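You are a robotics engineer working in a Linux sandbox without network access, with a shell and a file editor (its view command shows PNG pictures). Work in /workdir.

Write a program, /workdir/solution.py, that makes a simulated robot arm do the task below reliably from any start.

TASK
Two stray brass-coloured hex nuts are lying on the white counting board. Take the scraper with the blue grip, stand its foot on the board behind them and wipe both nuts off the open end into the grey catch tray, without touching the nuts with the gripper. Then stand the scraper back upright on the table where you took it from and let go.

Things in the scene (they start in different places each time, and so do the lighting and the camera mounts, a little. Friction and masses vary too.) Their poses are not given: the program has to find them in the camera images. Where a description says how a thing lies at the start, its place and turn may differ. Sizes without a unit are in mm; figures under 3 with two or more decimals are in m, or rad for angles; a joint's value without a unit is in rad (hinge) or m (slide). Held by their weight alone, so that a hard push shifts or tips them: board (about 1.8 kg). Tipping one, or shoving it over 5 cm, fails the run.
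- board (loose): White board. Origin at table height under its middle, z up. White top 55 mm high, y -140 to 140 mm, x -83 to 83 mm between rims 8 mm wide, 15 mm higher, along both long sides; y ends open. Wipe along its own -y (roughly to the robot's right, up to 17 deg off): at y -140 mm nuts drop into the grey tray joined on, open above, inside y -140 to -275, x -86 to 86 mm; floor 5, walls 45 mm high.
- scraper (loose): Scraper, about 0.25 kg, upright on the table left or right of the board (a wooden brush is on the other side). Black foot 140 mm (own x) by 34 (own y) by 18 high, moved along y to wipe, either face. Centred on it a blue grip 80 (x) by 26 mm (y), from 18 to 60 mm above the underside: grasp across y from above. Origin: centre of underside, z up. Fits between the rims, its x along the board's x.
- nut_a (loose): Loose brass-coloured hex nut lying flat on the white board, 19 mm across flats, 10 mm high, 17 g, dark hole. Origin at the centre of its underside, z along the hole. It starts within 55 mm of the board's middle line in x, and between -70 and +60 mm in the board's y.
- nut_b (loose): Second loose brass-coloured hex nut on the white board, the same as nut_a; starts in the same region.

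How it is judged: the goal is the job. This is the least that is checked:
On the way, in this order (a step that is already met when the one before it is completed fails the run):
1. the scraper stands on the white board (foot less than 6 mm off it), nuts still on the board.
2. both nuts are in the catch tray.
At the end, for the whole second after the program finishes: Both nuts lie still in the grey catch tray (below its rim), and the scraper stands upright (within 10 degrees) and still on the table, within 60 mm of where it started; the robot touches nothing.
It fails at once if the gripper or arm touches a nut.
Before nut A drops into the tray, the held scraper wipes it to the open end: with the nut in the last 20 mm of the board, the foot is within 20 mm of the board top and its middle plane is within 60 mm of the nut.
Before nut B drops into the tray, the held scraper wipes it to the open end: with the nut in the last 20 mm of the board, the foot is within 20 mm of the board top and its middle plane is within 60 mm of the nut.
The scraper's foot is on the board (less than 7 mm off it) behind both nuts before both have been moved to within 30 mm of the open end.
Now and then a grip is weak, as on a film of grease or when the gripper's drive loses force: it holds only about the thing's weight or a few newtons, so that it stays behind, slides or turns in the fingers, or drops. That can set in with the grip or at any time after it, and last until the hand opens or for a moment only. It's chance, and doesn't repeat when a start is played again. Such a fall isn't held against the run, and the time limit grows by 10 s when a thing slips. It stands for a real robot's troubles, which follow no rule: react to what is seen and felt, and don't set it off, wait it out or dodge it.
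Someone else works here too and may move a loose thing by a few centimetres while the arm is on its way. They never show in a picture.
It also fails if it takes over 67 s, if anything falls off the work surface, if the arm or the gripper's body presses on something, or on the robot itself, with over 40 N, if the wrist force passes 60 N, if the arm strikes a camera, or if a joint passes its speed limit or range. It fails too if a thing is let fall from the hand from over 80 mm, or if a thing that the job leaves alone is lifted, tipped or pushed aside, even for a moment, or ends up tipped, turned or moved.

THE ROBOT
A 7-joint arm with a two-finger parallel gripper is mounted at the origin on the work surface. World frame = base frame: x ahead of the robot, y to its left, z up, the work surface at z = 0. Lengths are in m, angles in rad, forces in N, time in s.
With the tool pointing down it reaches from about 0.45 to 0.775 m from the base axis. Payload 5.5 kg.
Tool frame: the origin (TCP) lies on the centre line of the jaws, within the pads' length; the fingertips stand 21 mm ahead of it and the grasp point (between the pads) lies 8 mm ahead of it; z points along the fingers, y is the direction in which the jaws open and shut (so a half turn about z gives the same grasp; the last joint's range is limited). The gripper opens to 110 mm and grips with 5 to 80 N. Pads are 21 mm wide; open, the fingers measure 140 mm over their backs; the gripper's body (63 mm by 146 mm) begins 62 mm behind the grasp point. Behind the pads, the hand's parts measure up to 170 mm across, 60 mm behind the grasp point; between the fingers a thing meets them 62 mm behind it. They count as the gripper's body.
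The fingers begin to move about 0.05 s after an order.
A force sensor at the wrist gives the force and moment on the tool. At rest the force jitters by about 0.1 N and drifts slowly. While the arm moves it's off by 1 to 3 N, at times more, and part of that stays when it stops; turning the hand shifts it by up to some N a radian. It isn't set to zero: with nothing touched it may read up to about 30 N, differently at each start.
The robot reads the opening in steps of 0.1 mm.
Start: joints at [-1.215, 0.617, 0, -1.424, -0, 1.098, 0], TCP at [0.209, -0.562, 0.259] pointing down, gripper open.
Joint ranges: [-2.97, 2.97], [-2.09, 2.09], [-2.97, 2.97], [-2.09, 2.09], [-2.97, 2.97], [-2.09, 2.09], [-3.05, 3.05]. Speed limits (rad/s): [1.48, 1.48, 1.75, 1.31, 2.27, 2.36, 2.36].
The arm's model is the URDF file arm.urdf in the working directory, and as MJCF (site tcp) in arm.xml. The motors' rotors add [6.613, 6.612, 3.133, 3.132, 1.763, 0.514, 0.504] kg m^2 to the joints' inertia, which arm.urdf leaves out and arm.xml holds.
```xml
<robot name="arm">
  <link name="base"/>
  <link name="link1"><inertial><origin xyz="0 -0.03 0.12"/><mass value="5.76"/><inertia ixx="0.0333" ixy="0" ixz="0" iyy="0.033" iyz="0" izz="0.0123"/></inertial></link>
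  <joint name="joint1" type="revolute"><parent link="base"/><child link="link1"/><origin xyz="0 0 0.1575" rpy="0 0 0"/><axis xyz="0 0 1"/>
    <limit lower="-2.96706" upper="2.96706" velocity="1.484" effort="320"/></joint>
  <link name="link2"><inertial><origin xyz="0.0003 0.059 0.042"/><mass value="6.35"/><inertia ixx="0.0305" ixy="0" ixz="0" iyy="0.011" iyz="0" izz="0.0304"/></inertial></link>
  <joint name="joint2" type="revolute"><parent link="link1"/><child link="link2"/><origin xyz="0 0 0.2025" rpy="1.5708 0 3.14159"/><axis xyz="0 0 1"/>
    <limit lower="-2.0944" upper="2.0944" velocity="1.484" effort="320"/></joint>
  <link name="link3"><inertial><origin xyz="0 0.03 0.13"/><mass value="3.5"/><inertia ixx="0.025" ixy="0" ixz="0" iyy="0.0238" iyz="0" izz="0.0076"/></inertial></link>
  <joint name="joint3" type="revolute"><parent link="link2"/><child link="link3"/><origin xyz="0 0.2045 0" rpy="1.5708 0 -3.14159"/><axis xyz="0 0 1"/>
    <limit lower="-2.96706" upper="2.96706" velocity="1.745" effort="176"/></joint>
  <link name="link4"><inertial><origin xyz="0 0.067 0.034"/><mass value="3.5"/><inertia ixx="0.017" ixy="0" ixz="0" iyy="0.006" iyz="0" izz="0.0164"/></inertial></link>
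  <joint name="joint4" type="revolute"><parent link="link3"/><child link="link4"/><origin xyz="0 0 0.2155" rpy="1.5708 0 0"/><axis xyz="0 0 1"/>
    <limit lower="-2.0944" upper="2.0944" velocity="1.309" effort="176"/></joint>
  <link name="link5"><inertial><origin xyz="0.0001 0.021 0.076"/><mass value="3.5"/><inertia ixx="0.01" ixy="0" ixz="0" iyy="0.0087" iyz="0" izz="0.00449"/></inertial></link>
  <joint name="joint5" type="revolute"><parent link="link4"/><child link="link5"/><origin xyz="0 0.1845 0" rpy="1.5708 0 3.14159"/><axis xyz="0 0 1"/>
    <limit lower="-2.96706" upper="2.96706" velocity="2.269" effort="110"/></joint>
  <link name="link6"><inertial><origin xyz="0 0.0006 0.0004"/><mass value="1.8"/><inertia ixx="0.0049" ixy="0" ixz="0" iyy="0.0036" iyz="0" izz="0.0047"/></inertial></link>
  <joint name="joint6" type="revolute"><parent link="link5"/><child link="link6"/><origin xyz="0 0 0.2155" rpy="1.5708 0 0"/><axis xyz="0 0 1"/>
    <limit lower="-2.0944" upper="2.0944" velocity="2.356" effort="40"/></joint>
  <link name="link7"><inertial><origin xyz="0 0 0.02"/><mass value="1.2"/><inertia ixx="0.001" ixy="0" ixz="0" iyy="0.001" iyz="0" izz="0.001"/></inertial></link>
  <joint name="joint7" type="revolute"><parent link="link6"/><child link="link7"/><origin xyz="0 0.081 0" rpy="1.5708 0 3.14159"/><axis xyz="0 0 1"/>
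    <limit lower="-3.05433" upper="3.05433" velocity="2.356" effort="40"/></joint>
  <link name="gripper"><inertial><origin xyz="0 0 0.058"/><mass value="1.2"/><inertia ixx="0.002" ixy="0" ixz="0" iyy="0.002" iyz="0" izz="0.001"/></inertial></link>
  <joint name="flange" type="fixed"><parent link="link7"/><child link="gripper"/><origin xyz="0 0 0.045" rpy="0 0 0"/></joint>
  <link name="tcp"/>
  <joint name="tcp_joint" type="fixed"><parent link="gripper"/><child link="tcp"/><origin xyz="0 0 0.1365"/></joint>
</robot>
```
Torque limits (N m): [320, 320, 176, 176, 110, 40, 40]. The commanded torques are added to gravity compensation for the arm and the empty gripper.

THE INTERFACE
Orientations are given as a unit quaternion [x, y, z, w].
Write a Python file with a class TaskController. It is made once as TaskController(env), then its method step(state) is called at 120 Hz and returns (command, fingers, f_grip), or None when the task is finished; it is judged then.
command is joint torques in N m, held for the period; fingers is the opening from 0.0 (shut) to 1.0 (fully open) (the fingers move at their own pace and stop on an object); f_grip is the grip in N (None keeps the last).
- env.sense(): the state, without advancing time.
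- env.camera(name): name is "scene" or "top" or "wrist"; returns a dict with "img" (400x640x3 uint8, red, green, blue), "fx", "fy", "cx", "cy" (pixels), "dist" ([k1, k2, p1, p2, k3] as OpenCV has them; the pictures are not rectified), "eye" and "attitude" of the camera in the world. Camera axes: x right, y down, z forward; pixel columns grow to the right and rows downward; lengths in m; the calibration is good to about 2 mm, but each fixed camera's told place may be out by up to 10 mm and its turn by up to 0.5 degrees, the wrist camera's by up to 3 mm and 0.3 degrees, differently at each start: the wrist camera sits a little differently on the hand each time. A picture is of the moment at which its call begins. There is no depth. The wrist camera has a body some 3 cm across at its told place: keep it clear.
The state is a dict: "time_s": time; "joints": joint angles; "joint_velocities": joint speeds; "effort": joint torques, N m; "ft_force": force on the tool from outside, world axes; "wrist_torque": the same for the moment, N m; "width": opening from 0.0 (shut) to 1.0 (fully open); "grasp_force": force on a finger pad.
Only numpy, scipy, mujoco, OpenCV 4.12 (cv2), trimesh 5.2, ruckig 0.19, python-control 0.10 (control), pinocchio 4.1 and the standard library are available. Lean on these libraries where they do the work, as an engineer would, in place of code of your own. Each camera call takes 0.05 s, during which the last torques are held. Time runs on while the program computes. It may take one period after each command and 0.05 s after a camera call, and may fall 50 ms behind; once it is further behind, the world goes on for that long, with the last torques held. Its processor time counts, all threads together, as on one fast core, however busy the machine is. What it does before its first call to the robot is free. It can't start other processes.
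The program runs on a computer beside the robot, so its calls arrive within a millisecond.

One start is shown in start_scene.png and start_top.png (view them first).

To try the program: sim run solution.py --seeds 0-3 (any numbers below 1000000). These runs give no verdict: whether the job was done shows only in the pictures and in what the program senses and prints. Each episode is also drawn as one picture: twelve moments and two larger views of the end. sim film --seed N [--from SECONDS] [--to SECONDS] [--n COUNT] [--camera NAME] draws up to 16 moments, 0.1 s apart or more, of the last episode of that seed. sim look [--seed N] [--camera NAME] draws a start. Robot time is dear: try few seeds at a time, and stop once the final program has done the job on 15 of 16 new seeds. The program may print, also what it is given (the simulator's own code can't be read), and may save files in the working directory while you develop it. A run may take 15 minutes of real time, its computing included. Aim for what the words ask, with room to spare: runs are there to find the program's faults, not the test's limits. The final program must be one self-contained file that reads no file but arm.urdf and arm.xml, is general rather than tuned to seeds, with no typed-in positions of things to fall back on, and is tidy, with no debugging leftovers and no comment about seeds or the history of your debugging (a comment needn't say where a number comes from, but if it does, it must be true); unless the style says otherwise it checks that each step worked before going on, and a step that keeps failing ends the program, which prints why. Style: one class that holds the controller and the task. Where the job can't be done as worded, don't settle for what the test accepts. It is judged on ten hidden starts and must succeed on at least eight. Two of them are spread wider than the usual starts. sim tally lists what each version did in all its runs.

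View /workdir/start_scene.png

View /workdir/start_top.png

```bash
cd /workdir; ls -la; cat arm.xml; sim --help; nproc; python -V
```

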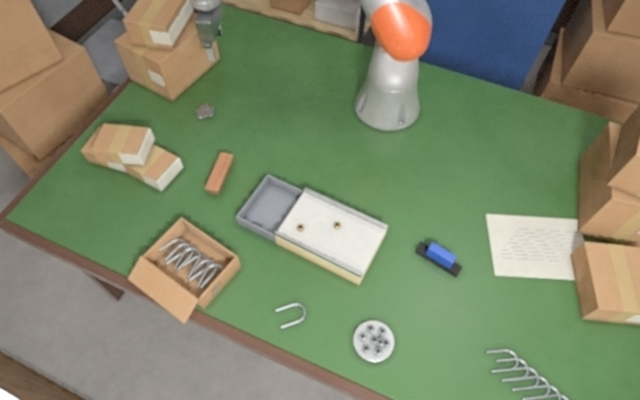

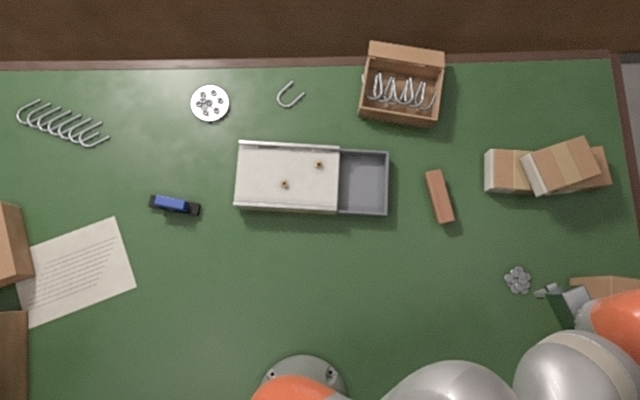

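```text
total 672
drwxr-xr-x  3 agent agent   4096 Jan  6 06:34 .
drwxr-xr-x 23 root  root    4096 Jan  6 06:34 ..
-rw-r--r--  1 agent agent   3287 Jan  1  1970 arm.urdf
-rw-r--r--  1 agent agent   2241 Jan  1  1970 arm.xml
drwxr-xr-x  2 agent agent   4096 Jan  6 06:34 pics
-rw-r--r--  1 agent agent 321879 Jan  1  1970 start_scene.png
-rw-r--r--  1 agent agent 341941 Jan  1  1970 start_top.png
<mujoco model="arm">
  <compiler angle="radian" eulerseq="XYZ"/>
  <worldbody>
    <body name="link1" pos="0 0 0.1575" euler="0 0 0">
      <joint name="joint1" axis="0 0 1" range="-2.96706 2.96706" armature="6.61"/>
      <inertial pos="0 -0.03 0.12" mass="5.76" fullinertia="0.0333 0.033 0.0123 0 0 0"/>
      <body name="link2" pos="0 0 0.2025" euler="1.5708 0 3.14159">
        <joint name="joint2" axis="0 0 1" range="-2.0944 2.0944" armature="6.61"/>
        <inertial pos="0.0003 0.059 0.042" mass="6.35" fullinertia="0.0305 0.011 0.0304 0 0 0"/>
        <body name="link3" pos="0 0.2045 0" euler="1.5708 0 -3.14159">
          <joint name="joint3" axis="0 0 1" range="-2.96706 2.96706" armature="3.13"/>
          <inertial pos="0 0.03 0.13" mass="3.5" fullinertia="0.025 0.0238 0.0076 0 0 0"/>
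          <body name="link4" pos="0 0 0.2155" euler="1.5708 0 0">
            <joint name="joint4" axis="0 0 1" range="-2.0944 2.0944" armature="3.13"/>
            <inertial pos="0 0.067 0.034" mass="3.5" fullinertia="0.017 0.006 0.0164 0 0 0"/>
            <body name="link5" pos="0 0.1845 0" euler="1.5708 0 3.14159">
              <joint name="joint5" axis="0 0 1" range="-2.96706 2.96706" armature="1.76"/>
              <inertial pos="0.0001 0.021 0.076" mass="3.5" fullinertia="0.01 0.0087 0.00449 0 0 0"/>
              <body name="link6" pos="0 0 0.2155" euler="1.5708 0 0">
                <joint name="joint6" axis="0 0 1" range="-2.0944 2.0944" armature="0.514"/>
                <inertial pos="0 0.0006 0.0004" mass="1.8" fullinertia="0.0049 0.0036 0.0047 0 0 0"/>
                <body name="link7" pos="0 0.081 0" euler="1.5708 0 3.14159">
                  <joint name="joint7" axis="0 0 1" range="-3.05433 3.05433" armature="0.504"/>
                  <inertial pos="0 0 0.02" mass="1.2" fullinertia="0.001 0.001 0.001 0 0 0"/>
                  <body name="gripper" pos="0 0 0.045" euler="0 0 0">
                    <inertial pos="0 0 0.058" mass="1.2" diaginertia="0.002 0.002 0.001"/>
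                    <site name="tcp" pos="0 0 0.1365"/>
                  </body>
                </body>
              </body>
            </body>
          </body>
        </body>
      </body>
    </body>
  </worldbody>
</mujoco>usage: sim [-h] {run,look,film,tally} ...

positional arguments:
  {run,look,film,tally}

options:
  -h, --help            show this help message and exit
4
Python 3.13.15
```

```bash
cd /workdir; for c in run look film tally; do sim $c --help; done; for s in 1 2 3 4 5 6; do sim look --seed $s --camera top; done; sim look --seed 1 --camera wrist; ls pics
```

```text
usage: sim run [-h] [--seeds SEEDS] [--film] program

positional arguments:
  program

options:
  -h, --help     show this help message and exit
  --seeds SEEDS
  --film
usage: sim look [-h] [--seed SEED] [--camera CAMERA]

options:
  -h, --help       show this help message and exit
  --seed SEED
  --camera CAMERA
usage: sim film [-h] [--seed SEED] [--from START] [--to STOP] [--n N]
                [--camera CAMERA]

options:
  -h, --help       show this help message and exit
  --seed SEED
  --from START
  --to STOP
  --n N
  --camera CAMERA
usage: sim tally [-h] [program]

positional arguments:
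  program

options:
  -h, --help  show this help message and exit
picture: /workdir/pics/look_1.png
picture: /workdir/pics/look_2.png
picture: /workdir/pics/look_3.png
picture: /workdir/pics/look_4.png
picture: /workdir/pics/look_5.png
picture: /workdir/pics/look_6.png
picture: /workdir/pics/look_7.png
look_1.png
look_2.png
look_3.png
look_4.png
look_5.png
look_6.png
look_7.png
```

```bash
cd /workdir; for s in 7 8 9 10 11 12; do sim look --seed $s --camera top; done; python -c "
import cv2,numpy as np
I=[cv2.imread(f'pics/look_{i}.png') for i in [1,2,3,4,5,6,8,9,10,11,12,13]]
print([i.shape for i in I])
cv2.imwrite('m.png',np.vstack([np.hstack(I[k:k+3]) for k in (0,3,6,9)]))"
```

View /workdir/m.png

View /workdir/pics/look_7.png

```text
picture: /workdir/pics/look_8.png
picture: /workdir/pics/look_9.png
picture: /workdir/pics/look_10.png
picture: /workdir/pics/look_11.png
picture: /workdir/pics/look_12.png
picture: /workdir/pics/look_13.png
[(400, 640, 3), (400, 640, 3), (400, 640, 3), (400, 640, 3), (400, 640, 3), (400, 640, 3), (400, 640, 3), (400, 640, 3), (400, 640, 3), (400, 640, 3), (400, 640, 3), (400, 640, 3)]
```

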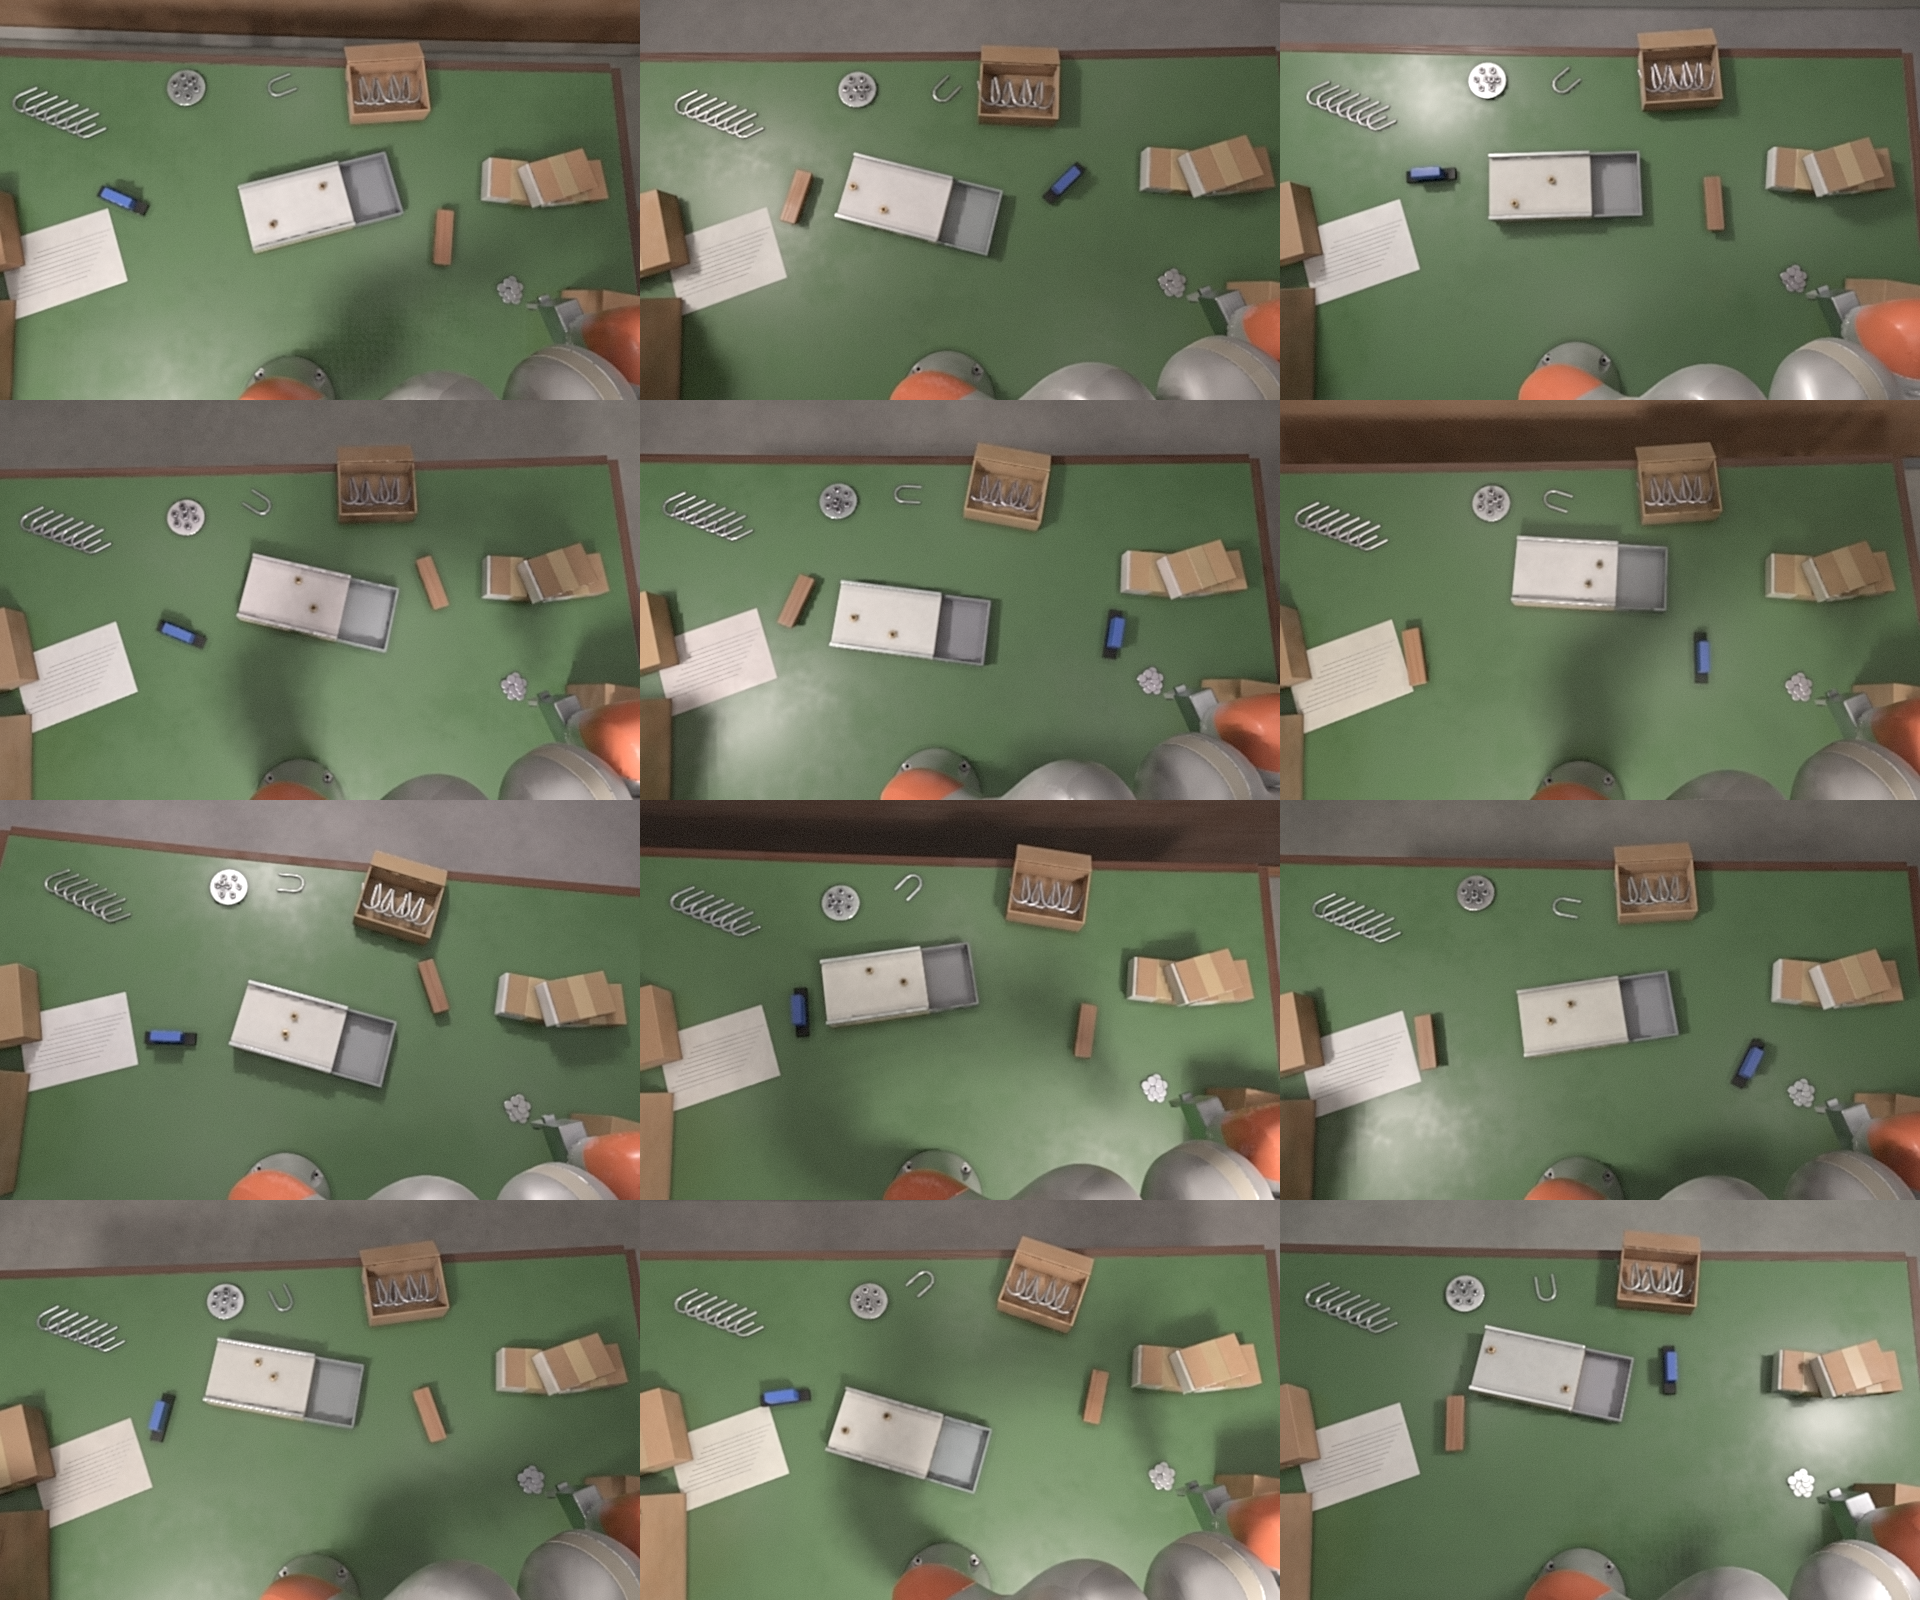

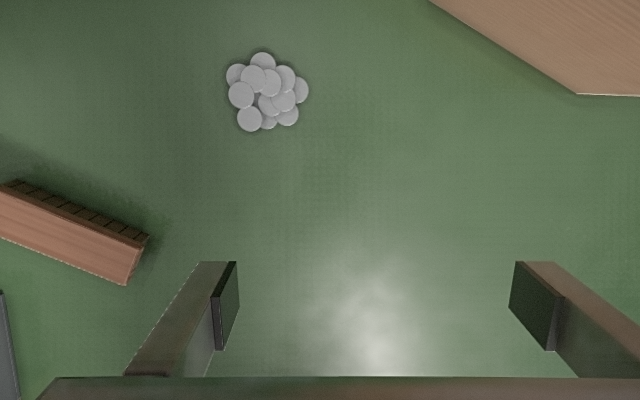

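```bash
cd /workdir; mkdir -p data; cat > probe.py <<'E'
import numpy as np, mujoco, cv2, pickle, time, os
from scipy.spatial.transform import Rotation as Rot
DT=1/120
def down(yaw): return Rot.from_euler('z',yaw).as_matrix()@np.diag([1.,-1,-1])
class TaskController:
    def __init__(s,env):
        s.env=env; s.m=mujoco.MjModel.from_xml_path('arm.xml'); s.d=mujoco.MjData(s.m)
        s.st=env.sense(); s.q=np.array(s.st['joints']); s.qd=np.zeros(7); s.qdd=np.zeros(7); s.I=np.zeros(7)
        s.fing=1.;s.f=40.; s.g=s.task(); s.log=[]; s.shots=[]
    def fk(s,q):
        s.d.qpos[:]=q; mujoco.mj_kinematics(s.m,s.d); mujoco.mj_comPos(s.m,s.d)
        J=np.zeros((6,7)); mujoco.mj_jacSite(s.m,s.d,J[:3],J[3:],0)
        return s.d.site_xpos[0].copy(), s.d.site_xmat[0].reshape(3,3).copy(), J
    def ik(s,p,R,q):
        q=q.copy(); fr=[0,1,3,4,5,6]
        for _ in range(3):
            a,B,J=s.fk(q); q[fr]+=np.linalg.solve(J[:,fr],np.r_[p-a,Rot.from_matrix(R@B.T).as_rotvec()])
        return q
    def move(s,p,yaw,T):
        p0,R0,_=s.fk(s.q); y0=np.arctan2(R0[1,0],R0[0,0]); dy=(yaw-y0+np.pi)%(2*np.pi)-np.pi
        c0=np.array([np.hypot(*p0[:2]),np.arctan2(p0[1],p0[0]),p0[2]]);c1=np.array([np.hypot(*p[:2]),np.arctan2(p[1],p[0]),p[2]])
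        q7=s.q[6]+(c1[1]-c0[1])-dy
        if abs(q7)>3: dy+=np.sign(q7)*2*np.pi
        n=int(T/DT); Q=[s.q]
        for i in range(1,n+1):
            u=i/n;u=u**3*(10-15*u+6*u*u); c=c0+(c1-c0)*u
            q=s.ik(np.array([c[0]*np.cos(c[1]),c[0]*np.sin(c[1]),c[2]]),down(y0+dy*u),s.q)
            qd=(q-s.q)/DT; s.qdd=(qd-s.qd)/DT; s.qd=qd; s.q=q; yield
        s.qd=s.qd*0;s.qdd=s.qdd*0
        yield from s.wait(.3)
    def wait(s,T):
        for _ in range(int(T/DT)): yield
    def shot(s,tag,*names):
        for n in names:
            c=s.env.camera(n); c['tag']=tag;c['name']=n;c['tcp']=s.fk(s.st['joints'])[:2]; s.shots.append(c); yield from s.wait(.05)
    def bp(s,c,uv,z):
        K=np.array([[c['fx'],0,c['cx']],[0,c['fy'],c['cy']],[0,0,1]])
        n=cv2.undistortPoints(np.float64(uv).reshape(-1,1,2),K,np.array(c['dist']))[:,0]
        r=Rot.from_quat(c['attitude']).apply(np.c_[n,np.ones(len(n))]); e=np.array(c['eye'])
        return e+r*((z-e[2])/r[:,2])[:,None]
    def blue(s,c):
        i=c['img'].astype(int); m=((i[...,2]>i[...,0]+35)&(i[...,2]>i[...,1]+25)).astype(np.uint8)
        n,l,st,_=cv2.connectedComponentsWithStats(m); k=1+np.argmax(st[1:,4]); v,u=np.nonzero(l==k)
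        P=s.bp(c,np.c_[u,v],.052)[:,:2]; w,V=np.linalg.eigh(np.cov(P.T)); return P.mean(0),np.arctan2(V[1,1],V[0,1])
    def task(s):
        yield from s.wait(.2)
        yield from s.shot('start','top','scene','wrist')
        for c in s.shots: print({k:v for k,v in c.items() if k!='img'})
        print(s.st)
        p,a=s.blue(s.shots[0]); print(p,a)
        b=np.arctan2(p[1],p[0])+np.pi; a=b+(a-b+np.pi/2)%np.pi-np.pi/2
        yield from s.move(np.array([.58,0,.28]),np.pi,2.5); yield from s.shot('board','wrist','top','scene')
        yield from s.move(np.r_[p,.2],a,2.5); yield from s.shot('above','wrist')
        yield from s.move(np.r_[p,.12],a,1); yield from s.shot('near','wrist')
        p,a2=s.blue(s.shots[-1]); print(p,a2)
        yield from s.move(np.r_[p,.1],a,1)
        yield from s.move(np.r_[p,.047],a,1.5); yield from s.shot('open','wrist')
        s.fing=0.; yield from s.wait(1.5); yield from s.shot('closed','wrist'); print(s.st)
        yield from s.move(np.r_[p,.16],a,1.5); yield from s.shot('lift','wrist'); print(s.st)
        yield from s.move(np.array([.58,.1,.16]),np.pi,2.5); yield from s.shot('carry','wrist','top','scene')
        yield from s.move(np.array([.58,.1,.22]),np.pi,1); yield from s.shot('carry2','wrist')
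        pickle.dump((s.shots,s.log),open(f'data/p{int(time.time()*10)}.pkl','wb'))
    def step(s,st):
        s.st=st
        try: next(s.g)
        except StopIteration: return None
        q=np.array(st['joints']);v=np.array(st['joint_velocities'])
        s.d.qpos[:]=q;s.d.qvel[:]=v; s.m.opt.gravity[:]=0; mujoco.mj_forward(s.m,s.d)
        e=s.q-q; s.I+=e*DT; w=28
        a=s.qdd+w*w*e+2*.85*w*(s.qd-v)+w*w*5*s.I
        t=np.zeros(7); mujoco.mj_mulM(s.m,s.d,t,a); t+=s.d.qfrc_bias
        s.log.append(np.r_[st['time_s'],e,v,t,st['ft_force'],st['wrist_torque'],st['width'],st['grasp_force'],s.fk(s.q)[0]-s.fk(q)[0]])
        return t,s.fing,s.f
E
sim run probe.py --seeds 2; ls data pics; python -c "import matplotlib"
```

```text
seed 2: ran (20.4 s)
  peaks (forces smoothed over 0.04 s; joint_speed as a share of its limit): {'wrist_N': 5.02, 'joint_speed': 0.61}
  printed:
    {'fx': 465.8946229825551, 'fy': 465.8946229825551, 'cx': 314.90056358904405, 'cy': 198.8461563428609, 'dist': array([0.0355034, 0.       , 0.       , 0.       , 0.       ]), 'eye': array([ 0.28488161, -0.05438143,  1.30102924]), 'attitude': array([-0.70339982,  0.70416227, -0.05749058,  0.07796806]), 'tag': 'start', 'name': 'top', 'tcp': (array([ 0.20895267, -0.56215459,  0.25800371]), array([[-3.48408479e-01,  9.37342776e-01,  2.28768919e-04],
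           [ 9.37342648e-01,  3.48408551e-01, -4.92554801e-04],
           [-5.41397732e-04,  4.28245951e-05, -9.99999853e-01]]))}
    {'fx': 449.2199418274493, 'fy': 449.2199418274493, 'cx': 317.9724850736905, 'cy': 203.36516502464255, 'dist': array([-0.03737091,  0.        ,  0.        ,  0.        ,  0.        ]), 'eye': array([1.16995105, 0.24702283, 1.22295691]), 'attitude': array([ 0.52068539,  0.81046318, -0.22158592, -0.15144583]), 'tag': 'start', 'name': 'scene', 'tcp': (array([ 0.20905524, -0.56212188,  0.2579698 ]), array([[-3.48529919e-01,  9.37297602e-01,  3.16632585e-04],
           [ 9.37297508e-01,  3.48530034e-01, -4.44493559e-04],
           [-5.26978712e-04,  1.41859629e-04, -9.99999851e-01]]))}
    {'fx': 380.2490256226779, 'fy': 380.2490256226779, 'cx': 320.9512856974961, 'cy': 201.29119127223868, 'dist': array([0.02916169, 0.        , 0.        , 0.        , 0.        ]), 'eye': array([ 0.25780397, -0.62625553,  0.37555738]), 'attitude': array([-0.17542206,  0.97296139,  0.1479271 , -0.02628318]), 'tag': 'start', 'name': 'wrist', 'tcp': (array([ 0.2088448 , -0.56220098,  0.25802768]), array([[-3.48246726e-01,  9.37402900e-01,  1.44495653e-04],
           [ 9.37402728e-01,  3.48246751e-01, -5.71770856e-04],
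           [-5.86299800e-04, -6.36667100e-05, -9.99999826e-01]]))}
    {'time_s': 0.5, 'joints': array([-1.21498303e+00,  6.17801256e-01, -3.27874450e-05, -1.42474814e+00,
           -8.47836918e-07,  1.09838407e+00, -5.40865345e-05]), 'joint_velocities': array([-0.00014406,  0.00250705, -0.00028069, -0.00110859,  0.00105894,
           -0.00051174,  0.00155366]), 'effort': array([-3.64745393e-01, -6.01286123e+01, -7.34150269e-01,  2.45836545e+01,
           -6.64259343e-01, -2.51668948e-02,  2.96529453e-02]), 'ft_force': array([ -0.54225644,  -5.76141826, -22.46465254]), 'wrist_torque': array([-0.04561622,  0.31572237, -0.0854395 ]), 'grasp_force': 0.0, 'width': 0.9995022624434389}
    [ 0.58011657 -0.32093899] 2.3544515423809482
    [ 0.57396942 -0.32211457] 2.361525376595476
    {'time_s': 12.7, 'joints': array([-5.11374100e-01,  1.02999497e+00, -5.13887342e-05, -1.27066149e+00,
           -1.13642990e-04,  8.40862159e-01,  2.75804971e-01]), 'joint_velocities': array([-0.00079785, -0.00012263,  0.00095813,  0.00085239,  0.00124656,
            0.00161071,  0.00079711]), 'effort': array([-1.59087504e+00, -7.28132341e+01, -2.15777202e+00,  2.02018934e+01,
           -1.04727555e+00,  2.32605647e-01,  4.19431059e-03]), 'ft_force': array([  1.4525755 ,  -4.01598306, -21.85216037]), 'wrist_torque': array([ 0.11684972, -0.06826148, -0.04267176]), 'grasp_force': 39.91915762424469, 'width': 0.23405429864253394}
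    {'time_s': 14.6, 'joints': array([-5.11420525e-01,  8.60961001e-01,  3.08030749e-05, -1.26646800e+00,
           -7.30424775e-05,  1.01437011e+00,  2.75746733e-01]), 'joint_velocities': array([ 1.39308709e-04, -1.84473264e-03, -9.02815008e-04,  2.15359796e-03,
            1.43697337e-03,  5.30313171e-04, -5.75512631e-05]), 'effort': array([-2.54672066e-01, -7.23449309e+01, -7.09964016e-01,  2.46506407e+01,
           -5.85153506e-01,  6.00367508e-03, -2.56071569e-02]), 'ft_force': array([ -0.23543633,  -4.81775795, -25.56371154]), 'wrist_torque': array([-0.17893186,  0.26852457, -0.05967712]), 'grasp_force': 39.917707443237305, 'width': 0.23405429864253394}
seed 2 drawn, picture: /workdir/pics/film_1_2.png
1 run
data:
p17992174433.pkl

pics:
film_1_2.png
look_1.png
look_10.png
look_11.png
look_12.png
look_13.png
look_2.png
look_3.png
look_4.png
look_5.png
look_6.png
look_7.png
look_8.png
look_9.png
```

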